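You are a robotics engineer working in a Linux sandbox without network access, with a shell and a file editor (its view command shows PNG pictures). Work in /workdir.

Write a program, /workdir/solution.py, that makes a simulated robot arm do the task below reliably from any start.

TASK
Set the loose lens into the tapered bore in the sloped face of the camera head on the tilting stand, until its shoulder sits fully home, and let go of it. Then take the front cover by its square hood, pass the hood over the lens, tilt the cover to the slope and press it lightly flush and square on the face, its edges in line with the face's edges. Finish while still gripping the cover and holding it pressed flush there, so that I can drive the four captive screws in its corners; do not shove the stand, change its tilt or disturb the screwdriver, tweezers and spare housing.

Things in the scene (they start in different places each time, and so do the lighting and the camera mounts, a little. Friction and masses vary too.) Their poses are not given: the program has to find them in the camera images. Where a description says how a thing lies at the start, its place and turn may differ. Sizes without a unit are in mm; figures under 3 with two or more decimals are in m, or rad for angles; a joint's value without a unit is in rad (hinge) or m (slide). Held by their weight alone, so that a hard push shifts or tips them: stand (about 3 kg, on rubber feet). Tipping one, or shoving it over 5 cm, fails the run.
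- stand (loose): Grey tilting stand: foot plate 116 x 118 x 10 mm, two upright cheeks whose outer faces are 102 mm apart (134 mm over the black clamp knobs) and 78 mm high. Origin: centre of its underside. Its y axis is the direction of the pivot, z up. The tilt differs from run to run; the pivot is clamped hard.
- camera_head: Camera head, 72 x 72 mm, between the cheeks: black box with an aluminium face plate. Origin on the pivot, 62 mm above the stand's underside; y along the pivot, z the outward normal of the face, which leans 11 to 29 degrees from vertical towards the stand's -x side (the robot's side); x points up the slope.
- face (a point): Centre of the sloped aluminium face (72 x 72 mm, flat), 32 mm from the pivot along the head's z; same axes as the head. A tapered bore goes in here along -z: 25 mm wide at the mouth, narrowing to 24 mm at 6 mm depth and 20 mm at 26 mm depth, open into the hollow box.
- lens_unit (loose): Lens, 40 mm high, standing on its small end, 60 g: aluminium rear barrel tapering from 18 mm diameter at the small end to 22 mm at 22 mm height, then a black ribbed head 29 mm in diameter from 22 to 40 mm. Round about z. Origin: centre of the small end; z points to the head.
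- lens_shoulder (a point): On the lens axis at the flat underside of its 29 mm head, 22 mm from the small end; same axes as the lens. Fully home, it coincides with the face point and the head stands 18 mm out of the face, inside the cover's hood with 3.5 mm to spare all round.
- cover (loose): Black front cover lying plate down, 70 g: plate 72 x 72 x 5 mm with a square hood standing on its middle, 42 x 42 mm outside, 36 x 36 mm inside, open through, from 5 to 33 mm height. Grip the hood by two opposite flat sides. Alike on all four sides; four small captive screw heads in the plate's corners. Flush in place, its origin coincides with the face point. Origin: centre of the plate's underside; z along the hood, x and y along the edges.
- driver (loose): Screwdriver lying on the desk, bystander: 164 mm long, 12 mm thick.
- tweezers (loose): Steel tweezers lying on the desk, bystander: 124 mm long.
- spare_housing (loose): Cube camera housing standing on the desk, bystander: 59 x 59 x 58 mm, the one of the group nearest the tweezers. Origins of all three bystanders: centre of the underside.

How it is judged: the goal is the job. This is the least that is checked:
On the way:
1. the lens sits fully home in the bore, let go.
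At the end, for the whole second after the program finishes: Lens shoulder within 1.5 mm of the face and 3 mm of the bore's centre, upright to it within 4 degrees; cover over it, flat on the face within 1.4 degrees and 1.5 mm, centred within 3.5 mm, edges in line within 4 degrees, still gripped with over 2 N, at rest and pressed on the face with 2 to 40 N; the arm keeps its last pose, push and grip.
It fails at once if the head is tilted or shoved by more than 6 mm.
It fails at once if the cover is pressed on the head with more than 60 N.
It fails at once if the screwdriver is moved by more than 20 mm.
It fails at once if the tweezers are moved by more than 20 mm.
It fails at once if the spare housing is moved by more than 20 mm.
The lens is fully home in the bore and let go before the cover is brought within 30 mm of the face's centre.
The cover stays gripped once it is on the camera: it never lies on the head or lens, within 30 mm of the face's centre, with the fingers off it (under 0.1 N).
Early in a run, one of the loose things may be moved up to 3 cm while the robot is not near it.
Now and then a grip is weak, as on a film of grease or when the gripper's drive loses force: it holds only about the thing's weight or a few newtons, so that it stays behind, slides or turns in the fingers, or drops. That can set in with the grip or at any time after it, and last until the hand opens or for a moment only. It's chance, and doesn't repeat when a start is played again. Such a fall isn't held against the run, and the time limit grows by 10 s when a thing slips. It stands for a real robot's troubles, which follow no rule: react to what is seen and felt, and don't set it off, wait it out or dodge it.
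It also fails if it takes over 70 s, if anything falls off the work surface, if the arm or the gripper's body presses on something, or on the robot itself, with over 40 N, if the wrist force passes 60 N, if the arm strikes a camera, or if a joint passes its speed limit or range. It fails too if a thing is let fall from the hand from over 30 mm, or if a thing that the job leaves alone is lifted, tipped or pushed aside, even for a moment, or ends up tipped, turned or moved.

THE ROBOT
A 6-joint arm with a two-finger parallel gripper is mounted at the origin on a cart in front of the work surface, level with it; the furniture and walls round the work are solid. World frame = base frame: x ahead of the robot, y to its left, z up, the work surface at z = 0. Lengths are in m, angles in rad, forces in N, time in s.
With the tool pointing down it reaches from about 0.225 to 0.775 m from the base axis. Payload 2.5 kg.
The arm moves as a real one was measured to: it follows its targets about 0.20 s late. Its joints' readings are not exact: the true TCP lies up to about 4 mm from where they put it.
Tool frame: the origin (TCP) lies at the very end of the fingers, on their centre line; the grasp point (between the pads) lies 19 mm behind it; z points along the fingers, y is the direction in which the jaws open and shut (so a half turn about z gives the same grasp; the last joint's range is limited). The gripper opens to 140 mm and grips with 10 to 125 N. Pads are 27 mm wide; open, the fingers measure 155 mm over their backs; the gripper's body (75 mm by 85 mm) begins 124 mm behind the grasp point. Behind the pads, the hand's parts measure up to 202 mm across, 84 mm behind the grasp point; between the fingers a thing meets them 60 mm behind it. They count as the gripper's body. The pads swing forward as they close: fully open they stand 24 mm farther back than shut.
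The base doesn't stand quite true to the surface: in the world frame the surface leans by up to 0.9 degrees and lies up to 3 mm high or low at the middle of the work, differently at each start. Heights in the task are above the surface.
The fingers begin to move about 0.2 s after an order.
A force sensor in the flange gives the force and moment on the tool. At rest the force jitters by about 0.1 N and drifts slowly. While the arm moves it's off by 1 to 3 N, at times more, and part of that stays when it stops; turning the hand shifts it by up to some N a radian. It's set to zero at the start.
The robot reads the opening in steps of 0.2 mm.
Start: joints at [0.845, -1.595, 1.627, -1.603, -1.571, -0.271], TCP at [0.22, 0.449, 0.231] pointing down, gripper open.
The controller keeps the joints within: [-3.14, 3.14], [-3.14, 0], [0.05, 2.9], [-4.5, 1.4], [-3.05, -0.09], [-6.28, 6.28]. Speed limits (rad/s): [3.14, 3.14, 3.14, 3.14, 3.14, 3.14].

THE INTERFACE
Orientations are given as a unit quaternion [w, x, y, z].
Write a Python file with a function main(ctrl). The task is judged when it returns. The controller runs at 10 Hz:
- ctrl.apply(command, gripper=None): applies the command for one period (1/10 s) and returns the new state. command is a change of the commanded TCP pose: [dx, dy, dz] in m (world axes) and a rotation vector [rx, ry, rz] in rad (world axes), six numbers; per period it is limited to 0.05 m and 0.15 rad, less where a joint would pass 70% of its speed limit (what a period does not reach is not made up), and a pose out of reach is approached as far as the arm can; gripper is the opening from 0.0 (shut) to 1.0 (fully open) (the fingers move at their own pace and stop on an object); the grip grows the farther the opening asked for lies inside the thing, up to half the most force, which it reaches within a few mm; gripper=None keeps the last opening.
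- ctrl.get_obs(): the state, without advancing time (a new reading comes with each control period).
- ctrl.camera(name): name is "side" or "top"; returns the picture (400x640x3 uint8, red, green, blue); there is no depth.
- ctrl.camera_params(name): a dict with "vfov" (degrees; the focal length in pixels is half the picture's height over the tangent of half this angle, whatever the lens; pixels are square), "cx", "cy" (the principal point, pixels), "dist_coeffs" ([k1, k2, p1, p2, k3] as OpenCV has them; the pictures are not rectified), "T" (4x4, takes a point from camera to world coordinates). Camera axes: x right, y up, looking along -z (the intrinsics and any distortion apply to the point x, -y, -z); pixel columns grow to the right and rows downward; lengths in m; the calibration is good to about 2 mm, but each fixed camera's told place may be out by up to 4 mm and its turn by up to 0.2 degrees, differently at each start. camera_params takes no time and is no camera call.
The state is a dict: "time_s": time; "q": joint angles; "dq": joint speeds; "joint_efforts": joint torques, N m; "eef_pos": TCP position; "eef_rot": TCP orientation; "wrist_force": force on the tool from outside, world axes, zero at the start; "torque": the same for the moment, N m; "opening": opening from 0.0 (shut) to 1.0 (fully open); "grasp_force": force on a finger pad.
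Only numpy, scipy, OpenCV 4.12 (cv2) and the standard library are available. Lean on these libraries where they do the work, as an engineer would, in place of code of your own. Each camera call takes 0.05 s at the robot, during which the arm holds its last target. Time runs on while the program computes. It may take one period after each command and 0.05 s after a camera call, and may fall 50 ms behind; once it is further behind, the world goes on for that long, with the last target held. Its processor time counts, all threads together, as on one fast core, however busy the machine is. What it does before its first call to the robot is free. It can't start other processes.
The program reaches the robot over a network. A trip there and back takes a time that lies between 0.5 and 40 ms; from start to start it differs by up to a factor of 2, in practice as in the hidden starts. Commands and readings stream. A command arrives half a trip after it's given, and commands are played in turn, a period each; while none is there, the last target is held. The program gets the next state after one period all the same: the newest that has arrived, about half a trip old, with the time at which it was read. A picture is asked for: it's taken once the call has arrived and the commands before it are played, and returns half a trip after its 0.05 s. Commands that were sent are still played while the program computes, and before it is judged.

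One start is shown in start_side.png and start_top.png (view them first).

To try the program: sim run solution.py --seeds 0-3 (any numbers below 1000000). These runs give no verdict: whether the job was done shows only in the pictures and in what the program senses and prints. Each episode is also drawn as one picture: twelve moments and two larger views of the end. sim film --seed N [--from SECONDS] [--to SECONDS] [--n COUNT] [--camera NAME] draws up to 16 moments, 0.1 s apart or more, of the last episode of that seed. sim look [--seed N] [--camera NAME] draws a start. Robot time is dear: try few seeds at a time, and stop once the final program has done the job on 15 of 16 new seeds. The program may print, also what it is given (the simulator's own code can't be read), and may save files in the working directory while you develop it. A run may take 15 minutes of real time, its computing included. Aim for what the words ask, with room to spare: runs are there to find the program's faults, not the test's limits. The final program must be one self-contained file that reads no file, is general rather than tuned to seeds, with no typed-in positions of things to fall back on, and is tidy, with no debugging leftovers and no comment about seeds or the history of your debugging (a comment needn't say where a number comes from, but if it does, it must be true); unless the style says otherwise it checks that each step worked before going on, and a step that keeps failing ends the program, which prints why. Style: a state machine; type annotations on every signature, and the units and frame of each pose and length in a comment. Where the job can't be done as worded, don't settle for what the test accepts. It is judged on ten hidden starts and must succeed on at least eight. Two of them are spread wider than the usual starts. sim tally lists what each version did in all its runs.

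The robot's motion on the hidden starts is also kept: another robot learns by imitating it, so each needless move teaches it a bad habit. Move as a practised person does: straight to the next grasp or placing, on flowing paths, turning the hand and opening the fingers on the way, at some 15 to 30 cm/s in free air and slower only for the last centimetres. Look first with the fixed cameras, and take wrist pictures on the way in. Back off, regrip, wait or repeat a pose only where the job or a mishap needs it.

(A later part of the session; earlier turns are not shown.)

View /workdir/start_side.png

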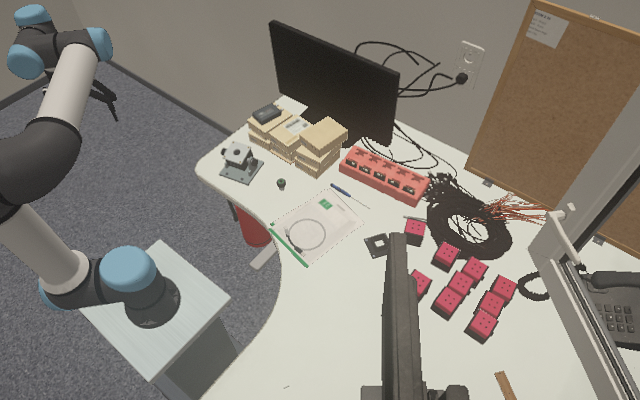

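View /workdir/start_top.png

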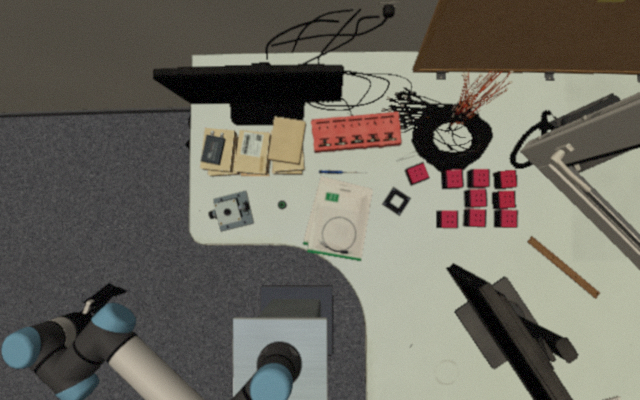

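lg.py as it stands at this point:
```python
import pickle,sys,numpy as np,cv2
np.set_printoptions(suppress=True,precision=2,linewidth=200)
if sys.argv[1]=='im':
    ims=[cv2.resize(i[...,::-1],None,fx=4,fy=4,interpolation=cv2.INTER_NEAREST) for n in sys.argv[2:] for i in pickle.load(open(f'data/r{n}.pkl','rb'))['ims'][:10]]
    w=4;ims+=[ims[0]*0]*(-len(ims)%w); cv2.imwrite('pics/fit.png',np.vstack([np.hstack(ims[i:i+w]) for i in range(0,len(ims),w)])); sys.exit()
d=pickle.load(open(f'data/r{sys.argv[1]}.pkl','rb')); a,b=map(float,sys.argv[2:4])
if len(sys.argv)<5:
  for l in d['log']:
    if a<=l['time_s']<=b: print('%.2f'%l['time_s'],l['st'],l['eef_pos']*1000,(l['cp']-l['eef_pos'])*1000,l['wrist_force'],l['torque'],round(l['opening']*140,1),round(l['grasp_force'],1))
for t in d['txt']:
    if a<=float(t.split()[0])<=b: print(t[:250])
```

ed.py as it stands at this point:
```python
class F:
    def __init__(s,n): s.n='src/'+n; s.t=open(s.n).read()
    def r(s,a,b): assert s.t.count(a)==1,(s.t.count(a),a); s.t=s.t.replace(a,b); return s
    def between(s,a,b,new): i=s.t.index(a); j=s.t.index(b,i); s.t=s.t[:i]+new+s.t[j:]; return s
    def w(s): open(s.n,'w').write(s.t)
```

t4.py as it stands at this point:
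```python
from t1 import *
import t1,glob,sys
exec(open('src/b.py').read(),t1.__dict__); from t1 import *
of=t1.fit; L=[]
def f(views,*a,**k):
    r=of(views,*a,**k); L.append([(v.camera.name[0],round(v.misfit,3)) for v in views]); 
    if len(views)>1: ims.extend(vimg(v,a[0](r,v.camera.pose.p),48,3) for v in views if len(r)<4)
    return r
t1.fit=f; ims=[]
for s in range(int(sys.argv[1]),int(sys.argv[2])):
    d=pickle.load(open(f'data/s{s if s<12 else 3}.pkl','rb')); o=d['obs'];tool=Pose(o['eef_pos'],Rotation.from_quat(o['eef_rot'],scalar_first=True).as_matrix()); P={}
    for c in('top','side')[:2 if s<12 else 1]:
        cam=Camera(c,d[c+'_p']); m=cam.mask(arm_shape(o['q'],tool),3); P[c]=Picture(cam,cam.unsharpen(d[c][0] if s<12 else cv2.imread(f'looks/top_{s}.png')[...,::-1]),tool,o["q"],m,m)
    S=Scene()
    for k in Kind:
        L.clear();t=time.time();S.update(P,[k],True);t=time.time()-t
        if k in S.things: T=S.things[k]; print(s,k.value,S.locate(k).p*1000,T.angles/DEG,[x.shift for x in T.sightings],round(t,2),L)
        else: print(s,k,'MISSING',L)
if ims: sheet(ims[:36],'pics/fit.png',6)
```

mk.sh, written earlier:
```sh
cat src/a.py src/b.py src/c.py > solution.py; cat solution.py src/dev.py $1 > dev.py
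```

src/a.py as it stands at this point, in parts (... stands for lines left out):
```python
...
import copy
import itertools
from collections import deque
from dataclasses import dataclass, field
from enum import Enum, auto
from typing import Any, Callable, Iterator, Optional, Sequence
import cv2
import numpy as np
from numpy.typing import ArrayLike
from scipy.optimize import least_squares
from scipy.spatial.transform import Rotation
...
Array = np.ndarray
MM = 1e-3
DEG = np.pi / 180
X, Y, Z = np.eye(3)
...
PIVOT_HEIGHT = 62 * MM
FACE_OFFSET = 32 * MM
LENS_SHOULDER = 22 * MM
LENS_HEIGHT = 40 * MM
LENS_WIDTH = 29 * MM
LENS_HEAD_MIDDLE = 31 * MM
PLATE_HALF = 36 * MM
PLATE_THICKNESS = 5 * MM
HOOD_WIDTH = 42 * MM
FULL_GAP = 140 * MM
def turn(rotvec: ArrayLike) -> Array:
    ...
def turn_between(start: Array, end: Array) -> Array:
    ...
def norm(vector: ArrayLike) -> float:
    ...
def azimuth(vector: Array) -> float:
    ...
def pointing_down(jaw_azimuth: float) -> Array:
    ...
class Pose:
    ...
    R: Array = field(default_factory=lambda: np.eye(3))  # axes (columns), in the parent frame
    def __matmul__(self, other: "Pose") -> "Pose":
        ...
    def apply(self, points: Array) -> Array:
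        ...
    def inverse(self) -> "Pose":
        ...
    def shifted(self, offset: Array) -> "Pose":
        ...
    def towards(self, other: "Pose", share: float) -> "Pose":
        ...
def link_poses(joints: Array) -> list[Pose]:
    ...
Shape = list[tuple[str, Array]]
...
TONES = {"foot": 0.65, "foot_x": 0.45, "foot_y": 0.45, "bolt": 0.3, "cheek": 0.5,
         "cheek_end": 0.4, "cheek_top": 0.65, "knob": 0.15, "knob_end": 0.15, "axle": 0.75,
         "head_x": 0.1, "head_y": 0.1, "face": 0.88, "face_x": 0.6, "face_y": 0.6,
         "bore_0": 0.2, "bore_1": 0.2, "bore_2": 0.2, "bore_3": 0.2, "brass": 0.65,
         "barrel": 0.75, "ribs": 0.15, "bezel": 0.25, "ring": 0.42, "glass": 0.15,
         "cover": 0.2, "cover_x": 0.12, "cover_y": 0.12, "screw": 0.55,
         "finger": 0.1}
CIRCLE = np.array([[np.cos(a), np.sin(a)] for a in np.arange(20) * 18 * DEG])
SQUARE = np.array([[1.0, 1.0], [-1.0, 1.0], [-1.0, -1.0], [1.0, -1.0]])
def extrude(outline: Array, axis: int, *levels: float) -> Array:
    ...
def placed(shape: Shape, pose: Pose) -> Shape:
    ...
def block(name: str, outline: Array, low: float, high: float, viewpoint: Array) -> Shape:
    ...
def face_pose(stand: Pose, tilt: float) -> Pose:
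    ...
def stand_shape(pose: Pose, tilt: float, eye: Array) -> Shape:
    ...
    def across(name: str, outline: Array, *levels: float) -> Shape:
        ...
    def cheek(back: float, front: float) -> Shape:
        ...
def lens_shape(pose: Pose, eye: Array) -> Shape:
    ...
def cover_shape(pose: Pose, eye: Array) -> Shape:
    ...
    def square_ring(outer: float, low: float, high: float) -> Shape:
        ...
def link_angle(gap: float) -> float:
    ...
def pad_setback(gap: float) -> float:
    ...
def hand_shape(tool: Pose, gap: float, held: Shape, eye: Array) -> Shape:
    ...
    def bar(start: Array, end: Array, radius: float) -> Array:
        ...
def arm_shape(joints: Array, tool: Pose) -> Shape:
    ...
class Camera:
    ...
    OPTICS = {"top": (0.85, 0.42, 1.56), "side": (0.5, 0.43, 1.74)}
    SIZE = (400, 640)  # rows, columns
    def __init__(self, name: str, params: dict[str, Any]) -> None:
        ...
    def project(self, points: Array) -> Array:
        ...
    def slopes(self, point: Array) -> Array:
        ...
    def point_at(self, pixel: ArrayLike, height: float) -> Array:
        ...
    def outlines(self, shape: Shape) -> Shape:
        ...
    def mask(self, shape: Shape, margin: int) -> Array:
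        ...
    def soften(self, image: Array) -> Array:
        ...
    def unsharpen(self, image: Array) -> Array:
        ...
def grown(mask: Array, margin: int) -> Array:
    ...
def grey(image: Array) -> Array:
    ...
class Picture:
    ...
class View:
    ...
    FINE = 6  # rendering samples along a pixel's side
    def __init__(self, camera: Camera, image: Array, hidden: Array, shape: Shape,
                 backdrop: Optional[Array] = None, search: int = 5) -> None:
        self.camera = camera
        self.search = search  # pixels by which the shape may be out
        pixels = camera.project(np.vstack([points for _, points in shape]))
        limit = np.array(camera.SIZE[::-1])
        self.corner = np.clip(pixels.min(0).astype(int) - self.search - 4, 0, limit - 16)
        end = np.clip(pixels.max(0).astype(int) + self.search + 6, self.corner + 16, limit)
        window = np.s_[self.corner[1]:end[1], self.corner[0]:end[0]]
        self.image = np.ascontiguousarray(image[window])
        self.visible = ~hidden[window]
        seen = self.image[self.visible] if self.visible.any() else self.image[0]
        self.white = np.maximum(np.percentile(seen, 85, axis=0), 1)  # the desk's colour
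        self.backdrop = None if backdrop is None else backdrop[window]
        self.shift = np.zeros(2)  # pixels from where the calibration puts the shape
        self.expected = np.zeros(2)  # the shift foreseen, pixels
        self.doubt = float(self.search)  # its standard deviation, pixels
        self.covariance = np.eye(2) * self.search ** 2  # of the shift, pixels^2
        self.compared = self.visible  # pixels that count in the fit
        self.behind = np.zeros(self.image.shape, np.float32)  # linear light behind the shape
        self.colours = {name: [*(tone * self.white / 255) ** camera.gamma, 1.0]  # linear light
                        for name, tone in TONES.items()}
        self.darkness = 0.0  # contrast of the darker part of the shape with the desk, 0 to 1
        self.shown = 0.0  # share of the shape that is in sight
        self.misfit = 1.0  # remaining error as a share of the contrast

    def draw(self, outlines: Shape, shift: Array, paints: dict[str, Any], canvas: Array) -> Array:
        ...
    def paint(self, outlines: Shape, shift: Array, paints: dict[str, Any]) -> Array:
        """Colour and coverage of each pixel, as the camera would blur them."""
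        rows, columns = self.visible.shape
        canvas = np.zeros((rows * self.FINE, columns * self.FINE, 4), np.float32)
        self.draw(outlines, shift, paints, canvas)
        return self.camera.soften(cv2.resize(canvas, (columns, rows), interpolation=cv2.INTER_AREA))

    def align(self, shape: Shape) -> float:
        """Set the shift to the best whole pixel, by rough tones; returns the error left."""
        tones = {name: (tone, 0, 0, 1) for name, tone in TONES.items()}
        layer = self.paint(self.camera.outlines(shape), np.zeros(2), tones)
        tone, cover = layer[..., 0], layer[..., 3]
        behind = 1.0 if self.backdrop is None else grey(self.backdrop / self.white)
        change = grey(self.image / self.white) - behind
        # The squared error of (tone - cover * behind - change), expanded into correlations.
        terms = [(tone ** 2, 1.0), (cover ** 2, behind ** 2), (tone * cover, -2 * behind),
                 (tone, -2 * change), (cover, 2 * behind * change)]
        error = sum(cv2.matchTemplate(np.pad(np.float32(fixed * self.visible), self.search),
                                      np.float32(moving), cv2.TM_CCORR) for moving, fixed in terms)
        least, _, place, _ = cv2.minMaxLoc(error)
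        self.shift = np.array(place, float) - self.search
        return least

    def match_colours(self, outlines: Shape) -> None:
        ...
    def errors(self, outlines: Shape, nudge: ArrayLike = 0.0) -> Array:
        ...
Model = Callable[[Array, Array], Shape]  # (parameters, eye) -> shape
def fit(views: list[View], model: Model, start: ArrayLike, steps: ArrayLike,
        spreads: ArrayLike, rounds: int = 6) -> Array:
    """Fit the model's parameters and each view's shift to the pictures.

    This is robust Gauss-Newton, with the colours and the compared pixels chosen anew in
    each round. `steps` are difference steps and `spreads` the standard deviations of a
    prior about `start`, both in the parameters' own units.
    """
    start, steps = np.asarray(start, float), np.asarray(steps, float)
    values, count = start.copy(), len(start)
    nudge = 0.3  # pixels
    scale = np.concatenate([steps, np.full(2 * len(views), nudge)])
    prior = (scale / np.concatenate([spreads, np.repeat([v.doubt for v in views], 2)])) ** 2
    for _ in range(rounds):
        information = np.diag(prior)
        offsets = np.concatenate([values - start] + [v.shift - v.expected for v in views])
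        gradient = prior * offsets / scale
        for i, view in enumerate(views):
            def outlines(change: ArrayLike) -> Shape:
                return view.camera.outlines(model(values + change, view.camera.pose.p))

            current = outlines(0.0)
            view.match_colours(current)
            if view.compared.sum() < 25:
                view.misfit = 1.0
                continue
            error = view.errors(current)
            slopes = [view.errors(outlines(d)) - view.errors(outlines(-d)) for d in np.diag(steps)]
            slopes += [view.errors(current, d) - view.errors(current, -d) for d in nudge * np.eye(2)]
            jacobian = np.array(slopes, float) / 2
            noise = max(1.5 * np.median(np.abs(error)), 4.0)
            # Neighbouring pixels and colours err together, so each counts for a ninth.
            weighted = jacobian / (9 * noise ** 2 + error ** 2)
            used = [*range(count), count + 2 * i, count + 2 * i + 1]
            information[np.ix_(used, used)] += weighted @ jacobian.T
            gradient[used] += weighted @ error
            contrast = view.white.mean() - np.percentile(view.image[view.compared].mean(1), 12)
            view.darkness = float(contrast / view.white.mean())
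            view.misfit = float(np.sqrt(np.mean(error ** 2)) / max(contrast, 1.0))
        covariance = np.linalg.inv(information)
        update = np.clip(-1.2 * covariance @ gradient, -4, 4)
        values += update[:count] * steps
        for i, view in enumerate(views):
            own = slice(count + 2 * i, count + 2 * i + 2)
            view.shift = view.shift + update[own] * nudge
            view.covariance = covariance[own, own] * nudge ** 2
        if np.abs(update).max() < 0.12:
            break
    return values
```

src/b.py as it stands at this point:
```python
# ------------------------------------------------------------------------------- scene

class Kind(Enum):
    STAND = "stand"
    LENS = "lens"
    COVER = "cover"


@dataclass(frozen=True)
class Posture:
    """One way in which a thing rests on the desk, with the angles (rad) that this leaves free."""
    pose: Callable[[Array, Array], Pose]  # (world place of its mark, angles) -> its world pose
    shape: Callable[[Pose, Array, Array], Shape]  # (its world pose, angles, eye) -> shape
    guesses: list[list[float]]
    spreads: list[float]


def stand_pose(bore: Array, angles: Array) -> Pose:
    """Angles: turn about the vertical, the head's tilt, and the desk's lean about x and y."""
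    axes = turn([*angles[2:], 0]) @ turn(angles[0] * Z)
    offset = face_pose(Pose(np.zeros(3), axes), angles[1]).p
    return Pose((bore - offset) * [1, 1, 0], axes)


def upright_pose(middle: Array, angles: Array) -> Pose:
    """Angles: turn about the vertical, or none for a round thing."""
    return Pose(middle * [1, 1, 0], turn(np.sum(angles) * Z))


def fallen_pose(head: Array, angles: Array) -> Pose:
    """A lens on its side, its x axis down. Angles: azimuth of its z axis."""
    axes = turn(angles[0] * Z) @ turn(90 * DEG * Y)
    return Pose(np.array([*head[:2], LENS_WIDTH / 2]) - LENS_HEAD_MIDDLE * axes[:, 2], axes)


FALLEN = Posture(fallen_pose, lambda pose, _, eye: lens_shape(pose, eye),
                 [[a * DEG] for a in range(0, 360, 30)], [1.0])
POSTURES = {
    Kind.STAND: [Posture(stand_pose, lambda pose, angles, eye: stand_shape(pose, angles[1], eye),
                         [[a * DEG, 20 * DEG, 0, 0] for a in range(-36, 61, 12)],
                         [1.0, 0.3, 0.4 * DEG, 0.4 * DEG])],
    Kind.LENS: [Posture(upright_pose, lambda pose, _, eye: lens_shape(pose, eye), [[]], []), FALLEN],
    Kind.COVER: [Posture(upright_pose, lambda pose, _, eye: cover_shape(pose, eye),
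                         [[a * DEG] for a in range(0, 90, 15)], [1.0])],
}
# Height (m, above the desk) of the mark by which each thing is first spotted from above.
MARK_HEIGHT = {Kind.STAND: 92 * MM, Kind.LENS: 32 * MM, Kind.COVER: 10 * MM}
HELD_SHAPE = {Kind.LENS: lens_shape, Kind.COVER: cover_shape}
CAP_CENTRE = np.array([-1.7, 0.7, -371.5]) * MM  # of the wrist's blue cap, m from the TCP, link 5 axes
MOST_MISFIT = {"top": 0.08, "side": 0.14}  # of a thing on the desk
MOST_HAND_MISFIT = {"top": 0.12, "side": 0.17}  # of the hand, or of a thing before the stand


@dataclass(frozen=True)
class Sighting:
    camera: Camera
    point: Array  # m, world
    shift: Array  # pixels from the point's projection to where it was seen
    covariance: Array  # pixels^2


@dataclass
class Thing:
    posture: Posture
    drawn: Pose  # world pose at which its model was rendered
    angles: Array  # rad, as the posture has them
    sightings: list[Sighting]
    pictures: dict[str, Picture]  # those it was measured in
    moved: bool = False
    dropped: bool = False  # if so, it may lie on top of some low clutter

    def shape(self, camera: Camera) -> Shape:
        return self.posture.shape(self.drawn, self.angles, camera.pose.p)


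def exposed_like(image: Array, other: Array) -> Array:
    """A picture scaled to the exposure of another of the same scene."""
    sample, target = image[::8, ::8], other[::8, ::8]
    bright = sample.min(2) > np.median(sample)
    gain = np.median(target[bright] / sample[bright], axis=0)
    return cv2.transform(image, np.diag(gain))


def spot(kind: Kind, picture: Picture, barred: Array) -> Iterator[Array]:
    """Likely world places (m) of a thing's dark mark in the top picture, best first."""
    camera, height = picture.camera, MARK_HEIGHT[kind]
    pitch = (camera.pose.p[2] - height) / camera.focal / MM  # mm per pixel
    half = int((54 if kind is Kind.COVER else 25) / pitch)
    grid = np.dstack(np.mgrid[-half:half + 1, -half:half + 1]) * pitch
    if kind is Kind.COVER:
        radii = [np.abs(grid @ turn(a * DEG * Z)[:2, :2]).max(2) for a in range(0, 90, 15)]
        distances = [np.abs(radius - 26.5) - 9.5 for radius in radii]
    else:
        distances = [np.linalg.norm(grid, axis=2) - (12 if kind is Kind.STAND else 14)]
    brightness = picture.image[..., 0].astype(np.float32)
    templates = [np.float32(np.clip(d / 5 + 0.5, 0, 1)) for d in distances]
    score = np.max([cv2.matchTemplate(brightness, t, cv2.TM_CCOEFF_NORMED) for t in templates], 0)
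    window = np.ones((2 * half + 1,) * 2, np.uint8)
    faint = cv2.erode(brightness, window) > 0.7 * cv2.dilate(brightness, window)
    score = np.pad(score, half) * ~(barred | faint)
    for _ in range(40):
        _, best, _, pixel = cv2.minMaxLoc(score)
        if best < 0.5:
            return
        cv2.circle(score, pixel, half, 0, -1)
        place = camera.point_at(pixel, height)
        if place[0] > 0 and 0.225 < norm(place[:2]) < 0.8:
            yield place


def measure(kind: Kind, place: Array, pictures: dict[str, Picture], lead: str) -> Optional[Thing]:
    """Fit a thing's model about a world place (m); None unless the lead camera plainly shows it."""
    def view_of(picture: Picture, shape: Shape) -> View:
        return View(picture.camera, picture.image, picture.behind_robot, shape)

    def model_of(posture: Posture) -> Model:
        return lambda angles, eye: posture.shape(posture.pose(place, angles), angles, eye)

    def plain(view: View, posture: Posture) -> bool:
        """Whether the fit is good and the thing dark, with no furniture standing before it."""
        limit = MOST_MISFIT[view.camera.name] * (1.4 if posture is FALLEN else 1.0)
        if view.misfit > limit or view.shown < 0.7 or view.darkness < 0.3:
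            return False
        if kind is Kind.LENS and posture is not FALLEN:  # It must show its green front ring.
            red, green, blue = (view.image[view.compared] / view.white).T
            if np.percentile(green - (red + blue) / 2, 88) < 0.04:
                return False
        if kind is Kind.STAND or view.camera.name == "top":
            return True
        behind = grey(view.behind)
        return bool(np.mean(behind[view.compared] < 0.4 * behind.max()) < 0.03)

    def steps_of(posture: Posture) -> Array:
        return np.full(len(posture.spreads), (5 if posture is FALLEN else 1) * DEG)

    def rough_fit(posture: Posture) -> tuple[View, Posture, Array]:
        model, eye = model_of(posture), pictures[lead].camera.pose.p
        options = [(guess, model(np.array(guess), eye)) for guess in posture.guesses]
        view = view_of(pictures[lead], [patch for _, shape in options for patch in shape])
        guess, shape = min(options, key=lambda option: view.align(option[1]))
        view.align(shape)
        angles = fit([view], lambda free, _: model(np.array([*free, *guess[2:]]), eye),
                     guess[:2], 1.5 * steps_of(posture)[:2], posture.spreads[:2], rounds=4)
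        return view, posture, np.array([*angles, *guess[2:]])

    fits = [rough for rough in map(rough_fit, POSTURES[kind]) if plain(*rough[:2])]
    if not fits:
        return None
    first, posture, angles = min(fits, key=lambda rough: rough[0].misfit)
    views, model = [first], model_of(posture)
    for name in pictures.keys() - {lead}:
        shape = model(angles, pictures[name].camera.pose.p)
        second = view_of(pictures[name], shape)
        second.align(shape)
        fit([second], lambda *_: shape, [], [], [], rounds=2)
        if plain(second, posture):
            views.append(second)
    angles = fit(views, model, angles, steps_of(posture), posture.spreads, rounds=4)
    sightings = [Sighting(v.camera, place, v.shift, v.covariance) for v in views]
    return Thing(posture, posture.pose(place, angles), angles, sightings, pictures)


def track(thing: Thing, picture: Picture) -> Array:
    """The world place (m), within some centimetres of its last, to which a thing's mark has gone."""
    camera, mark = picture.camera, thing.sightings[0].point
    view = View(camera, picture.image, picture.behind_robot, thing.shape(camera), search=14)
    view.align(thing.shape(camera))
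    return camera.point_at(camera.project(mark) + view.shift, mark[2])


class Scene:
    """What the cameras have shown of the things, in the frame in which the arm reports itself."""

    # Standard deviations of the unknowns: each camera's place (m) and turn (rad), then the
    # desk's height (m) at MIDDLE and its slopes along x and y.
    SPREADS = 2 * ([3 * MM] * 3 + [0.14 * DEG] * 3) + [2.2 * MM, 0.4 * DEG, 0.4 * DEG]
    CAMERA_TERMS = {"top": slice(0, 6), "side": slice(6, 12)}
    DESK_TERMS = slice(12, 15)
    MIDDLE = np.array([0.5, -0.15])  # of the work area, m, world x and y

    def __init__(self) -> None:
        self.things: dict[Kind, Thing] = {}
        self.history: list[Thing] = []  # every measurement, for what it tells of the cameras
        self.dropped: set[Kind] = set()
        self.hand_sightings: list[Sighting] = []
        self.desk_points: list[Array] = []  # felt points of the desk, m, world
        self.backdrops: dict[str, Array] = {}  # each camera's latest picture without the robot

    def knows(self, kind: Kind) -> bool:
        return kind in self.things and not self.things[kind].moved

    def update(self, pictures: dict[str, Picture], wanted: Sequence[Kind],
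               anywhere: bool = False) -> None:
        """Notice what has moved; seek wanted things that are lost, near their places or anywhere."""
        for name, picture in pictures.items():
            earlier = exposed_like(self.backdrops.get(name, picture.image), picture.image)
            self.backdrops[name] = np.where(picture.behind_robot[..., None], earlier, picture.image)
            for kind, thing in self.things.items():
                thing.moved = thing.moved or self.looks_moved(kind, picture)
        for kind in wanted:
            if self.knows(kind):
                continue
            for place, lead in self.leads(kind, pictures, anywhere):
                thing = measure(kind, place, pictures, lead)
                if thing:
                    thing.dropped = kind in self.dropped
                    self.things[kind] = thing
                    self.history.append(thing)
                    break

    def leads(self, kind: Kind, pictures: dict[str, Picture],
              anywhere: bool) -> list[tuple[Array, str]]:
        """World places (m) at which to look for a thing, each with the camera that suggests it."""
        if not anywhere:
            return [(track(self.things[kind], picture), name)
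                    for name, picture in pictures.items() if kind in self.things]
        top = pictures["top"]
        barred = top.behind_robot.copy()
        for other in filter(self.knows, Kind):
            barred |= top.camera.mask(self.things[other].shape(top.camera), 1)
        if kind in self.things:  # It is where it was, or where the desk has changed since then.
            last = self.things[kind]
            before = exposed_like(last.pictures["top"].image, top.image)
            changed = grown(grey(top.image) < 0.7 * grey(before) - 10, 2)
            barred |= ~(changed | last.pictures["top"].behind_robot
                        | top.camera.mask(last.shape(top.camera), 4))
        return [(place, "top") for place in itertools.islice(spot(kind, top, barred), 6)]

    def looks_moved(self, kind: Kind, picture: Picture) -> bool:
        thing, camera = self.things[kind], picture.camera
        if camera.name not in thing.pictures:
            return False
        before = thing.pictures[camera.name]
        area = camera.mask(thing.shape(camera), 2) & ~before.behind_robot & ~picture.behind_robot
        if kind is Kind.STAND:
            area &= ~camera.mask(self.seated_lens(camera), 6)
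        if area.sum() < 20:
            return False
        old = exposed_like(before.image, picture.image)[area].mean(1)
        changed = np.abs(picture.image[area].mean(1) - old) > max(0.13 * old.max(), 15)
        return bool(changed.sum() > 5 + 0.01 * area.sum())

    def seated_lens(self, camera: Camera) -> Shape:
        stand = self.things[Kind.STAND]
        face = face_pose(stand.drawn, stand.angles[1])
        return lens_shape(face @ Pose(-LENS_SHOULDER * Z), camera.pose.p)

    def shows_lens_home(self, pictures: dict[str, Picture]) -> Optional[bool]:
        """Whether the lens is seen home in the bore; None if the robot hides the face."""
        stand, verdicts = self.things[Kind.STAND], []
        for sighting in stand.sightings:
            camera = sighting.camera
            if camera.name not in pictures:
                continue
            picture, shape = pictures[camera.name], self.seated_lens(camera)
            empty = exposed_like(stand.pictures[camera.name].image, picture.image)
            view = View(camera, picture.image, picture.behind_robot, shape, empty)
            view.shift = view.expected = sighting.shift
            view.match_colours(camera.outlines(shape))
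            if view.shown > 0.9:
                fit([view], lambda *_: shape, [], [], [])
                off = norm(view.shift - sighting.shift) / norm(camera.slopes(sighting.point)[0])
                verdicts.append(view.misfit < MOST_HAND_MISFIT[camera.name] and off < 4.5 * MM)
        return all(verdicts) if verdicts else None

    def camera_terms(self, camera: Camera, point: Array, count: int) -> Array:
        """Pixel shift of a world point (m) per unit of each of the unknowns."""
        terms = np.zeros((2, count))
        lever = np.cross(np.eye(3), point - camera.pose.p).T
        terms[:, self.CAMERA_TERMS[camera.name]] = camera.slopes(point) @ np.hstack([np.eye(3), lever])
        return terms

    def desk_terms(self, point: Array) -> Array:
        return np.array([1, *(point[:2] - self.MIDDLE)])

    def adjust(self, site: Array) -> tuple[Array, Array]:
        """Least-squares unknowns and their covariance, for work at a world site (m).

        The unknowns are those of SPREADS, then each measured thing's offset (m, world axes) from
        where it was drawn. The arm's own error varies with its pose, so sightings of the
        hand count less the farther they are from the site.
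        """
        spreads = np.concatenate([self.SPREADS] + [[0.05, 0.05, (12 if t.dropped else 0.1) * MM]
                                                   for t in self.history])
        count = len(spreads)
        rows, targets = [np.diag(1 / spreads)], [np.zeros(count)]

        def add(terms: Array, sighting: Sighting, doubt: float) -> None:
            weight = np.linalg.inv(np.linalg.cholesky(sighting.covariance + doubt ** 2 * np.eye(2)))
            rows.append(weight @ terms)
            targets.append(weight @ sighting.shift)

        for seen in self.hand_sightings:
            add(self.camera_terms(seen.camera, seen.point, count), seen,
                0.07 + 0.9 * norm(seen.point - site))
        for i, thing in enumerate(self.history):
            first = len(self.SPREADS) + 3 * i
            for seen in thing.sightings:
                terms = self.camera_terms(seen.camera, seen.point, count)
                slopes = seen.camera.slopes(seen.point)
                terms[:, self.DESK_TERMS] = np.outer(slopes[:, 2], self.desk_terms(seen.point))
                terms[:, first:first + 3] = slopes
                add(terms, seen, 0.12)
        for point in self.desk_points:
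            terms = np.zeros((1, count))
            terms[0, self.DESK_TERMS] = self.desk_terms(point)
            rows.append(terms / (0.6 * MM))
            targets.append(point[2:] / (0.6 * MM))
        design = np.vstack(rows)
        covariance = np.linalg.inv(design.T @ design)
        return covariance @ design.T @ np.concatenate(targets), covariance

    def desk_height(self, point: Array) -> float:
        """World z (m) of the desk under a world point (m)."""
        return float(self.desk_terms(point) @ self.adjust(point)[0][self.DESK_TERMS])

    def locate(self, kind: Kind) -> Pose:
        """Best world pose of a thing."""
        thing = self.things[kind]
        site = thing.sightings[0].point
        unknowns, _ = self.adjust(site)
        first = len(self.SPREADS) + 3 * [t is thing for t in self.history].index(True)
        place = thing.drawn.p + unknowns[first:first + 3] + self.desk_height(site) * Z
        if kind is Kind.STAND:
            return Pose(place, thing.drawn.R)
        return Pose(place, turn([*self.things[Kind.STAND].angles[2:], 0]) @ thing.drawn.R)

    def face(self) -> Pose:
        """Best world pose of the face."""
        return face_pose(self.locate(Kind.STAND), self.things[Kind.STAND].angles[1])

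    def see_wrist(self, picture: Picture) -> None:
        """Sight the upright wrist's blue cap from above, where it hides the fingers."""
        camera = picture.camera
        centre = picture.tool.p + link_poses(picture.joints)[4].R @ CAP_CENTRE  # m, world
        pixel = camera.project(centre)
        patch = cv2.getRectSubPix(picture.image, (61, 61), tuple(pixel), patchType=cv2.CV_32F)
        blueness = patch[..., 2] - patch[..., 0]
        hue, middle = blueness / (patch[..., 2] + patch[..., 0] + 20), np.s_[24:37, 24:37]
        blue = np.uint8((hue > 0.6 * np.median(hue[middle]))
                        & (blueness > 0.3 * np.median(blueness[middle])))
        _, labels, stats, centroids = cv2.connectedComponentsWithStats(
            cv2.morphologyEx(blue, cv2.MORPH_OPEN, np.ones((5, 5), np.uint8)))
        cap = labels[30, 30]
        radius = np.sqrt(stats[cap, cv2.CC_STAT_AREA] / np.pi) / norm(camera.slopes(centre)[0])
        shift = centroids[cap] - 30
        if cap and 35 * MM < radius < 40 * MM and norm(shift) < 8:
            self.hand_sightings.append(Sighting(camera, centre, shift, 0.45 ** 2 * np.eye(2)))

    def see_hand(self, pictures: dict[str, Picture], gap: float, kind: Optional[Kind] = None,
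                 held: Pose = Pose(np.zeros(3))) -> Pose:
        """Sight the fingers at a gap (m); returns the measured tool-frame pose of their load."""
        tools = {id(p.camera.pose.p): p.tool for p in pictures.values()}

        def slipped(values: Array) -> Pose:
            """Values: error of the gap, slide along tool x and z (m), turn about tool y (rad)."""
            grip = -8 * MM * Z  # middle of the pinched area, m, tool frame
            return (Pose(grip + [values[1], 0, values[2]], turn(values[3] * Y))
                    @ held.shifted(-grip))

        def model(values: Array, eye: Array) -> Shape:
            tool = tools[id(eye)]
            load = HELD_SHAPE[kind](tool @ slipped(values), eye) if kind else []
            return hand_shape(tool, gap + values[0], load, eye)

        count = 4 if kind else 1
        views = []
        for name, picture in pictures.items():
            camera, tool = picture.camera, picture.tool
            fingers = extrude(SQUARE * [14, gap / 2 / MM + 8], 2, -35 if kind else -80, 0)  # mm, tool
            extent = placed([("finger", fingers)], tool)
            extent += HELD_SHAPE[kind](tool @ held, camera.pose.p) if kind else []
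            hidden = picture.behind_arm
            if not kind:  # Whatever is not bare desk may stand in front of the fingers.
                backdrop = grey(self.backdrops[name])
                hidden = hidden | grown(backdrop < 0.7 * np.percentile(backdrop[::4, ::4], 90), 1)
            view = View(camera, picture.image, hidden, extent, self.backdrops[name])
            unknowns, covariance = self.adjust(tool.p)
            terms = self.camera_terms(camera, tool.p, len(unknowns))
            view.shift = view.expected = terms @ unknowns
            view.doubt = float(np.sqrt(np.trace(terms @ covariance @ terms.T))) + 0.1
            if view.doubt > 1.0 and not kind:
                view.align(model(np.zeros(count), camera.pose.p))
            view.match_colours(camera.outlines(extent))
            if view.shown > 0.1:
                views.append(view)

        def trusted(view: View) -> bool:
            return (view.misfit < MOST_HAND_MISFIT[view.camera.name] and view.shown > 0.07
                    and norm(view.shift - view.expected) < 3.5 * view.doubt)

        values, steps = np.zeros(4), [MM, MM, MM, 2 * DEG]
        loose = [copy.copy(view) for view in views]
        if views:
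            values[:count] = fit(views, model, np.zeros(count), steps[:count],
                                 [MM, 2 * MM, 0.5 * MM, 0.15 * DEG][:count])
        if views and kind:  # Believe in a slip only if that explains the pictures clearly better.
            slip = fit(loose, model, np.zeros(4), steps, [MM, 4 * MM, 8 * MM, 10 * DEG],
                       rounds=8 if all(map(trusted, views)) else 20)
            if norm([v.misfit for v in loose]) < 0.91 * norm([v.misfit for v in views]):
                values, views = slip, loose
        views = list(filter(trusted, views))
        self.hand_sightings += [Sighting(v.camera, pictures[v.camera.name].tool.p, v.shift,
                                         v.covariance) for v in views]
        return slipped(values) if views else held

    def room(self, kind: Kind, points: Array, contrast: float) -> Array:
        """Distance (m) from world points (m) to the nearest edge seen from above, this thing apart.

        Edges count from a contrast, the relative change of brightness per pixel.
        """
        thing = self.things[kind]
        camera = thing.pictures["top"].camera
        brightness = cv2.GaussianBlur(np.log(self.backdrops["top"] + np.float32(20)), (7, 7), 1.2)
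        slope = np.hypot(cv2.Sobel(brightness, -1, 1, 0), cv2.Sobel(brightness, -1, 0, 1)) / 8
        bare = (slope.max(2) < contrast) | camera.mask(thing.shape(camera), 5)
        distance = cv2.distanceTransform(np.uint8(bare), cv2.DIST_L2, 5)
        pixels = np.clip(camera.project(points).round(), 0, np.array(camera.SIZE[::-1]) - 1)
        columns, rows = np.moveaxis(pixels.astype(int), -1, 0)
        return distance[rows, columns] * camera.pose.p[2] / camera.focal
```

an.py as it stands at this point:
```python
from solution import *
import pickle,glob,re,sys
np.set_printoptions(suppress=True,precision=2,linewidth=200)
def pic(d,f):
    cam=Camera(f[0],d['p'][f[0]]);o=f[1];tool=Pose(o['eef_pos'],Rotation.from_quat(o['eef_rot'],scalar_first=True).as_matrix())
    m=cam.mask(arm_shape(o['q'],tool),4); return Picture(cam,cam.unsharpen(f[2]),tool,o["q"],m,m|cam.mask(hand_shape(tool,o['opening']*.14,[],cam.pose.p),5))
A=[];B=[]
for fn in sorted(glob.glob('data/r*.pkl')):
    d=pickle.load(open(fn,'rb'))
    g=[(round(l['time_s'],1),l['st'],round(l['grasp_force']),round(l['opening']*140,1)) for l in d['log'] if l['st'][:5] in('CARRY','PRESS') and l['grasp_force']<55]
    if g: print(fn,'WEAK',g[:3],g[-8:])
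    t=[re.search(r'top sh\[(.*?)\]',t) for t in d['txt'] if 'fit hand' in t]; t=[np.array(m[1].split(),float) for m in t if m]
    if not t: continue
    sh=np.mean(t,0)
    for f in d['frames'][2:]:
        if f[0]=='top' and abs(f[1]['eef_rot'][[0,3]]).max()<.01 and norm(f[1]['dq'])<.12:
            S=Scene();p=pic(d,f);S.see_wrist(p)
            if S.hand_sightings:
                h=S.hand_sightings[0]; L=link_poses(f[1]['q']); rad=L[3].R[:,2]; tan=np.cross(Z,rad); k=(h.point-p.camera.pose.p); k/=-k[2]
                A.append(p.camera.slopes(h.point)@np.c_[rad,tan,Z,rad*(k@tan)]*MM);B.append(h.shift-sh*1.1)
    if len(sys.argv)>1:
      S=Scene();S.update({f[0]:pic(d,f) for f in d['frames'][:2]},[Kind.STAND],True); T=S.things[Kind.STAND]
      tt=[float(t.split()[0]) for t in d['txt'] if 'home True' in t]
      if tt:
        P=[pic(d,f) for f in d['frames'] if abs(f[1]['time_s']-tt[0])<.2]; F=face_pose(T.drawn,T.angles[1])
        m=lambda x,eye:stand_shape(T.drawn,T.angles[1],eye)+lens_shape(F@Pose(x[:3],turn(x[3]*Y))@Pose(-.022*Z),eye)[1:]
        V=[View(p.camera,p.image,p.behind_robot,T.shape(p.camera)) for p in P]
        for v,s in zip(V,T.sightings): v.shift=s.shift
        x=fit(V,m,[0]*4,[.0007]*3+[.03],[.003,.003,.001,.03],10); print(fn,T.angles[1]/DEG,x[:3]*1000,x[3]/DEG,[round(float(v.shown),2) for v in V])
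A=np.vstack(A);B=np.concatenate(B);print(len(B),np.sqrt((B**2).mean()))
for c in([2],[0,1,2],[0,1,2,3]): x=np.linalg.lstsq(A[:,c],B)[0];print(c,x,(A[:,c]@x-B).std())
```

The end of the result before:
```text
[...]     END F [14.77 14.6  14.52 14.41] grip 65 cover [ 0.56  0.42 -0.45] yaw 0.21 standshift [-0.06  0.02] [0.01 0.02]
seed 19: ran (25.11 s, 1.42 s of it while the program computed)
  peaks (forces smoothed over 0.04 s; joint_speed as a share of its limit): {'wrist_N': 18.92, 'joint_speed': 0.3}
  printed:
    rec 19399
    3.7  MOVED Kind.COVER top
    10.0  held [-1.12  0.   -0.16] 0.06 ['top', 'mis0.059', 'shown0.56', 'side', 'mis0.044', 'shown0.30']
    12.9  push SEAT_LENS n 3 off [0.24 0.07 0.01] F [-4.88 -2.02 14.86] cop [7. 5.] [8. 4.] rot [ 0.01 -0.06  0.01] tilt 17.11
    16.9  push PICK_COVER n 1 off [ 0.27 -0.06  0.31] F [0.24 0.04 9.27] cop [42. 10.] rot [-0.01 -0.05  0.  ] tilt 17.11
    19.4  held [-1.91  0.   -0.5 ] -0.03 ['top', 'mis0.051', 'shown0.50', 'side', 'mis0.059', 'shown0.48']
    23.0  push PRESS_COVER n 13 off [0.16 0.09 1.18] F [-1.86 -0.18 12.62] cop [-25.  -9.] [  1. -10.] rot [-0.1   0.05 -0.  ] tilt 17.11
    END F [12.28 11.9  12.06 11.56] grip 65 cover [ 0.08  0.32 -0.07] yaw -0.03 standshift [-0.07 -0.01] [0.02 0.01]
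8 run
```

```bash
cd /workdir; python3 lg.py 89159 0 10.4 t | cut -c1-170; python3 - <<'E'
import pickle,numpy as np,cv2
d=pickle.load(open('data/r89159.pkl','rb')); fr=d['frames']
r=[np.hstack([f[2][w][...,::-1] for f in fr if f[0]==c][:4]) for c,w in(('top',np.s_[190:270,230:310]),('side',np.s_[160:240,220:300]))]
cv2.imwrite('pics/ex.png',cv2.resize(np.vstack(r),None,fx=5,fy=5,interpolation=cv2.INTER_NEAREST))
E
```

View /workdir/pics/ex.png

```text
0.0 SURVEY
0.1  fit  [-77.38 343.84] top sh[-0.35  0.46] ex[0. 0.] d5.00 sd[0.02 0.02] mis0.040 shown1.00
0.1  fit  [] side sh[-0.65  0.8 ] ex[0. 0.] d5.00 sd[0.01 0.01] mis0.065 shown1.00
0.1  fit  [-78.51 367.45   6.08   2.89] top sh[-0.33  0.61] ex[0. 0.] d5.00 sd[0.02 0.02] mis0.037 shown1.00 side sh[-0.6   0.81] ex[0. 0.] d5.00 sd[0.01 0.01] mis0.049 s
0.1  fit  [] top sh[ 0.05 -0.49] ex[0. 0.] d5.00 sd[0.04 0.04] mis0.037 shown1.00
0.1  fit  [3343.08] top sh[-0.45  0.08] ex[0. 0.] d5.00 sd[0.12 0.12] mis0.164 shown1.00
0.1  fit  [] side sh[0.32 0.83] ex[0. 0.] d5.00 sd[0.04 0.05] mis0.089 shown1.00
0.1  fit  [] top sh[ 0.08 -0.5 ] ex[0. 0.] d5.00 sd[0.04 0.04] mis0.036 shown1.00 side sh[0.32 0.71] ex[0. 0.] d5.00 sd[0.04 0.05] mis0.085 shown1.00
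0.1  fit  [722.91] top sh[ 0.45 -0.63] ex[0. 0.] d5.00 sd[0.02 0.02] mis0.045 shown1.00
0.1  fit  [] side sh[0.61 1.66] ex[0. 0.] d5.00 sd[0.02 0.02] mis0.090 shown1.00
0.1  fit  [724.59] top sh[ 0.46 -0.62] ex[0. 0.] d5.00 sd[0.02 0.02] mis0.045 shown1.00
0.1 PICK_LENS
2.2  MOVED Kind.LENS top
2.2  fit  [] top sh[-1.67  2.24] ex[0. 0.] d5.00 sd[0.4  0.29] mis0.040 shown1.00
2.2  fit  [5391.4] top sh[-1.29  3.01] ex[0. 0.] d5.00 sd[0.49 0.52] mis0.034 shown1.00
2.2  fit  [5562.76] top sh[-2.15  2.15] ex[0. 0.] d5.00 sd[0.35 0.24] mis0.033 shown1.00
4.0  cap [array([-0.53, -0.34])]
4.0  fit hand [-2.2] side sh[-0.53  0.16] ex[-0.13  0.42] d0.87 sd[0.03 0.08] mis0.076 shown0.20
4.0 RIGHT_LENS
7.1  push RIGHT_LENS n 0 off [-0.02  0.02  0.79] F [ 0.35  0.54 -0.08] cop rot [0. 0. 0.] tilt 20.86
7.6 BACK_AWAY
10.2 SURVEY
10.3  fit home [] top sh[ 0.87 -1.  ] ex[-0.33  0.61] d5.00 sd[0.25 0.24] mis0.262 shown1.00
10.3  fit home [] side sh[-1.01  0.38] ex[-0.6   0.81] d5.00 sd[0.16 0.17] mis0.233 shown1.00
10.3  home False
10.3  fit  [723.62] top sh[ 0.46 -0.65] ex[0. 0.] d5.00 sd[0.02 0.02] mis0.046 shown1.00
10.3  fit  [] side sh[0.62 1.66] ex[0. 0.] d5.00 sd[0.02 0.02] mis0.085 shown1.00
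10.3  fit  [718.42] top sh[ 0.46 -0.64] ex[0. 0.] d5.00 sd[0.02 0.02] mis0.047 shown1.00 side sh[0.61 1.6 ] ex[0. 0.] d5.00 sd[0.02 0.01] mis0.070 shown1.00
10.3 BACK_AWAY
```

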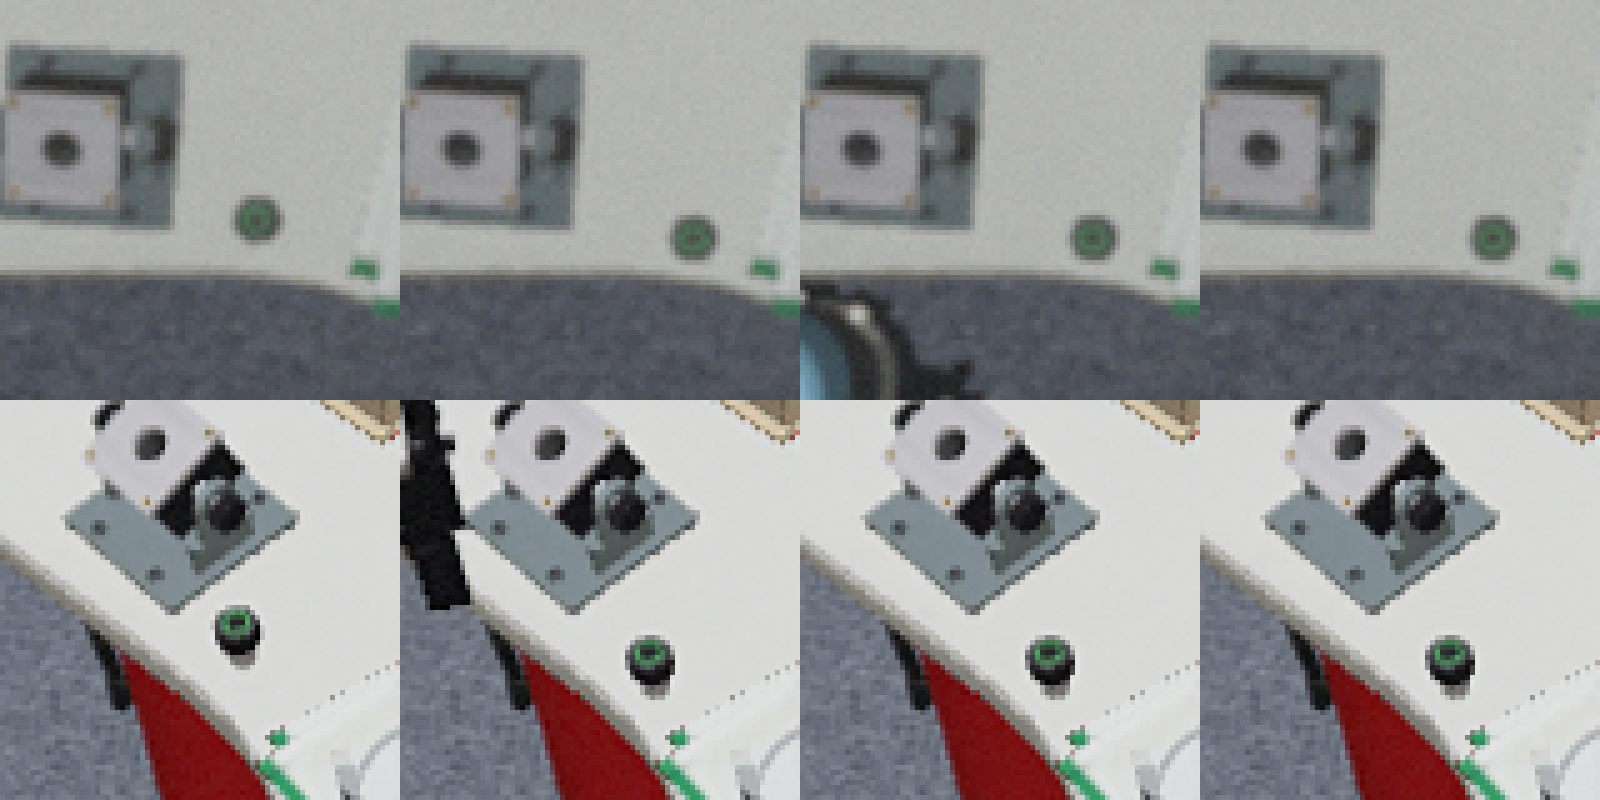

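```bash
cd /workdir; export OMP_NUM_THREADS=1 OPENBLAS_NUM_THREADS=1; python3 - <<'E'
from ed import F
a=F('a.py')
a.r("        self.darkness = 0.0  # contrast of the darker part of the shape with the desk, 0 to 1\n","").r("            view.darkness = float(contrast / view.white.mean())\n","")
a.r('''        tones = {name: (tone, 0, 0, 1) for name, tone in TONES.items()}
        layer = self.paint(self.camera.outlines(shape), np.zeros(2), tones)
        tone, cover = layer[..., 0], layer[..., 3]
''','''        tone, cover = self.sketch(shape)
''')
a.r("    def align(",'''    def sketch(self, shape: Shape) -> tuple[Array, Array]:
        """Rough tone and coverage of each pixel, for the unshifted shape."""
        tones = {name: (tone, 0, 0, 1) for name, tone in TONES.items()}
        layer = self.paint(self.camera.outlines(shape), np.zeros(2), tones)
        return layer[..., 0], layer[..., 3]

    def align(''')
a.w()
b=F('b.py')
b.between("    def plain(","    def steps_of",'''    def plain(view: View, posture: Posture) -> bool:
        """Whether the fit is good, and of a dark thing on the bright desk."""
        if view.misfit > MOST_MISFIT[view.camera.name] or view.shown < 0.7:
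            return False
        colours = view.image[view.compared] / view.white
        around = (255 * view.behind[view.compared] ** (1 / view.camera.gamma) / view.white).mean(1)
        darkness = np.median(around) - np.percentile(colours.mean(1), 12)
        if kind is Kind.STAND:
            return darkness > 0.15
        if np.median(around) < 0.75 or darkness < 0.25:
            return False
        if view.camera.name == "side" and np.mean(around < 0.6) > 0.03:
            return False  # Furniture may stand before it.
        if kind is Kind.LENS and view.camera.name == lead:  # Standing, it shows its green ring.
            green = np.percentile(colours @ [-0.5, 1, -0.5], 90) > 0.06 * darkness
            return green != (posture is FALLEN)
        return True

''')
b.r('MOST_MISFIT = {"top": 0.08, "side": 0.14}','MOST_MISFIT = {"top": 0.105, "side": 0.145}')
b.r('''    view.align(thing.shape(camera))
    return camera.point_at(camera.project(mark) + view.shift, mark[2])
''','''    tone, cover = view.sketch(thing.shape(camera))
    template = (tone + 1 - cover)[view.search:-view.search, view.search:-view.search]
    seen = np.where(view.visible, grey(view.image / view.white), np.float32(0.9))
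    place = cv2.minMaxLoc(cv2.matchTemplate(seen, template[2:-2, 2:-2], cv2.TM_CCOEFF_NORMED))[3]
    return camera.point_at(camera.project(mark) + place - (view.search + 2), mark[2])
''')
b.between("        if kind in self.things:  # It is where","        return [(place, \"top\")",'''        if kind in self.things:  # It is where it was at first, or where the desk has darkened since.
            first = next(t for t in self.history if t.posture in POSTURES[kind])
            before = exposed_like(first.pictures["top"].image, top.image)
            changed = grown(grey(top.image) < 0.75 * grey(before) - 8, 10)
            barred |= ~(changed | first.pictures["top"].behind_robot
                        | top.camera.mask(first.shape(top.camera), 10))
''')
b.w()
E
sh mk.sh; for s in $(seq 100 169); do f=$(sim look --seed $s --camera top | awk '{print $2}'); mv $f looks/top_$s.png; done
python3 t4.py 100 170 > o.txt; grep MISS o.txt; grep lens o.txt | grep -v '\] \[\] ' ; grep -o "('t', [0-9.]*)\]\]" o.txt | sort | tail -3; python3 - <<'E'
import re,numpy as np
for k in('stand','lens','cover'):
    a=np.array([' '.join(re.findall(r'\[(.*?)\]',l)[:2]).split() for l in open('o.txt') if k in l],float);print(k,a.min(0),a.max(0))
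E
cat > t5.py <<'E'
exec(open('an.py').read().split("A=[]")[0])
import collections
from multiprocessing import Pool
def run(fn):
    rng=np.random.default_rng(1); out=[]
    d=pickle.load(open(fn,'rb'));S=Scene();P={f[0]:pic(d,f) for f in d['frames'][:2]};S.update(P,list(Kind),True)
    for k in (Kind.LENS,Kind.COVER)*5+(Kind.STAND,):
        T=S.things[k]; mv=turn(rng.uniform(0,7)*Z)@X*rng.uniform(.012,.03); Q={}; pt=T.sightings[0].point
        for s in T.sightings:
            c=s.camera;p=P[c.name]; W=lambda a,t:cv2.warpAffine(a,np.float32(np.c_[np.eye(2),np.round(t)]),(640,400))
            m=W(np.uint8(c.mask(T.shape(c),2)),s.shift); bg=cv2.inpaint(p.image,m,2,cv2.INPAINT_NS); t=c.project(pt+mv)-c.project(pt)
            Q[c.name]=Picture(c,np.where(W(cv2.erode(m,None),t)[...,None]>0,W(p.image,t),bg),p.tool,p.joints,p.behind_arm,p.behind_robot)
        for mode in('top','side','any'):
            if mode=='side' and ('side' not in Q or k is Kind.STAND): continue
            S2=copy.copy(S);S2.things={a:copy.copy(b) for a,b in S.things.items()};S2.history=list(S2.things.values());S2.backdrops=dict(S.backdrops)
            S2.update(Q if mode=='any' else {mode:Q[mode]},[k],mode=='any')
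            r='lost' if not S2.knows(k) else 'ok' if norm(S2.locate(k).p-S.locate(k).p-mv)<.004 and S2.things[k].posture is not FALLEN else 'WRONG'
            if r=='WRONG' or (r=='lost' and mode!='side'): print(fn,k,mode,r,mv*1000,(S2.locate(k).p-S.locate(k).p)*1000,pt)
            out.append((k.value,mode,r))
    return out
with Pool(4) as p: print(sorted(collections.Counter(sum(p.map(run,sorted(glob.glob('data/r*.pkl'))),[])).items()))
E
python3 t5.py
```

```text
143 Kind.COVER MISSING [[('t', 0.118)], [('t', 0.091)], [('t', 0.265)]]
('t', 0.071)]]
('t', 0.078)]]
('t', 0.265)]]
stand [450.06  77.9   -0.    -6.04  11.65  -1.09  -1.1 ] [560.84 258.02  -0.    22.74  27.51   1.7    1.84]
lens [ 347.67 -469.78   -0.  ] [626.85  95.15  -0.  ]
cover [ 330.55 -466.98   -0.     -7.08] [719.16 225.39  -0.    79.79]
data/r33787.pkl Kind.LENS top lost [-26.32 -12.43   0.  ] [0. 0. 0.] [0.43 0.   0.03]
data/r33787.pkl Kind.LENS any lost [-26.32 -12.43   0.  ] [0. 0. 0.] [0.43 0.   0.03]
data/r33787.pkl Kind.LENS top lost [-17.61  19.39   0.  ] [0. 0. 0.] [0.43 0.   0.03]
data/r33787.pkl Kind.LENS any lost [-17.61  19.39   0.  ] [0. 0. 0.] [0.43 0.   0.03]
data/r89159.pkl Kind.LENS top lost [-26.32 -12.43   0.  ] [0. 0. 0.] [ 0.44 -0.02  0.03]
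data/r89159.pkl Kind.LENS any lost [-26.32 -12.43   0.  ] [0. 0. 0.] [ 0.44 -0.02  0.03]
data/r89159.pkl Kind.LENS top lost [-17.61  19.39   0.  ] [0. 0. 0.] [ 0.44 -0.02  0.03]
data/r89159.pkl Kind.LENS any lost [-17.61  19.39   0.  ] [0. 0. 0.] [ 0.44 -0.02  0.03]
[(('cover', 'any', 'ok'), 100), (('cover', 'side', 'lost'), 4), (('cover', 'side', 'ok'), 76), (('cover', 'top', 'ok'), 100), (('lens', 'any', 'lost'), 4), (('lens', 'any', 'ok'), 96), (('lens', 'side', 'lost'), 5), (('lens', 'side', 'ok'), 85), (('lens', 'top', 'lost'), 4), (('lens', 'top', 'ok'), 96), (('stand', 'any', 'ok'), 20), (('stand', 'top', 'ok'), 20)]
```

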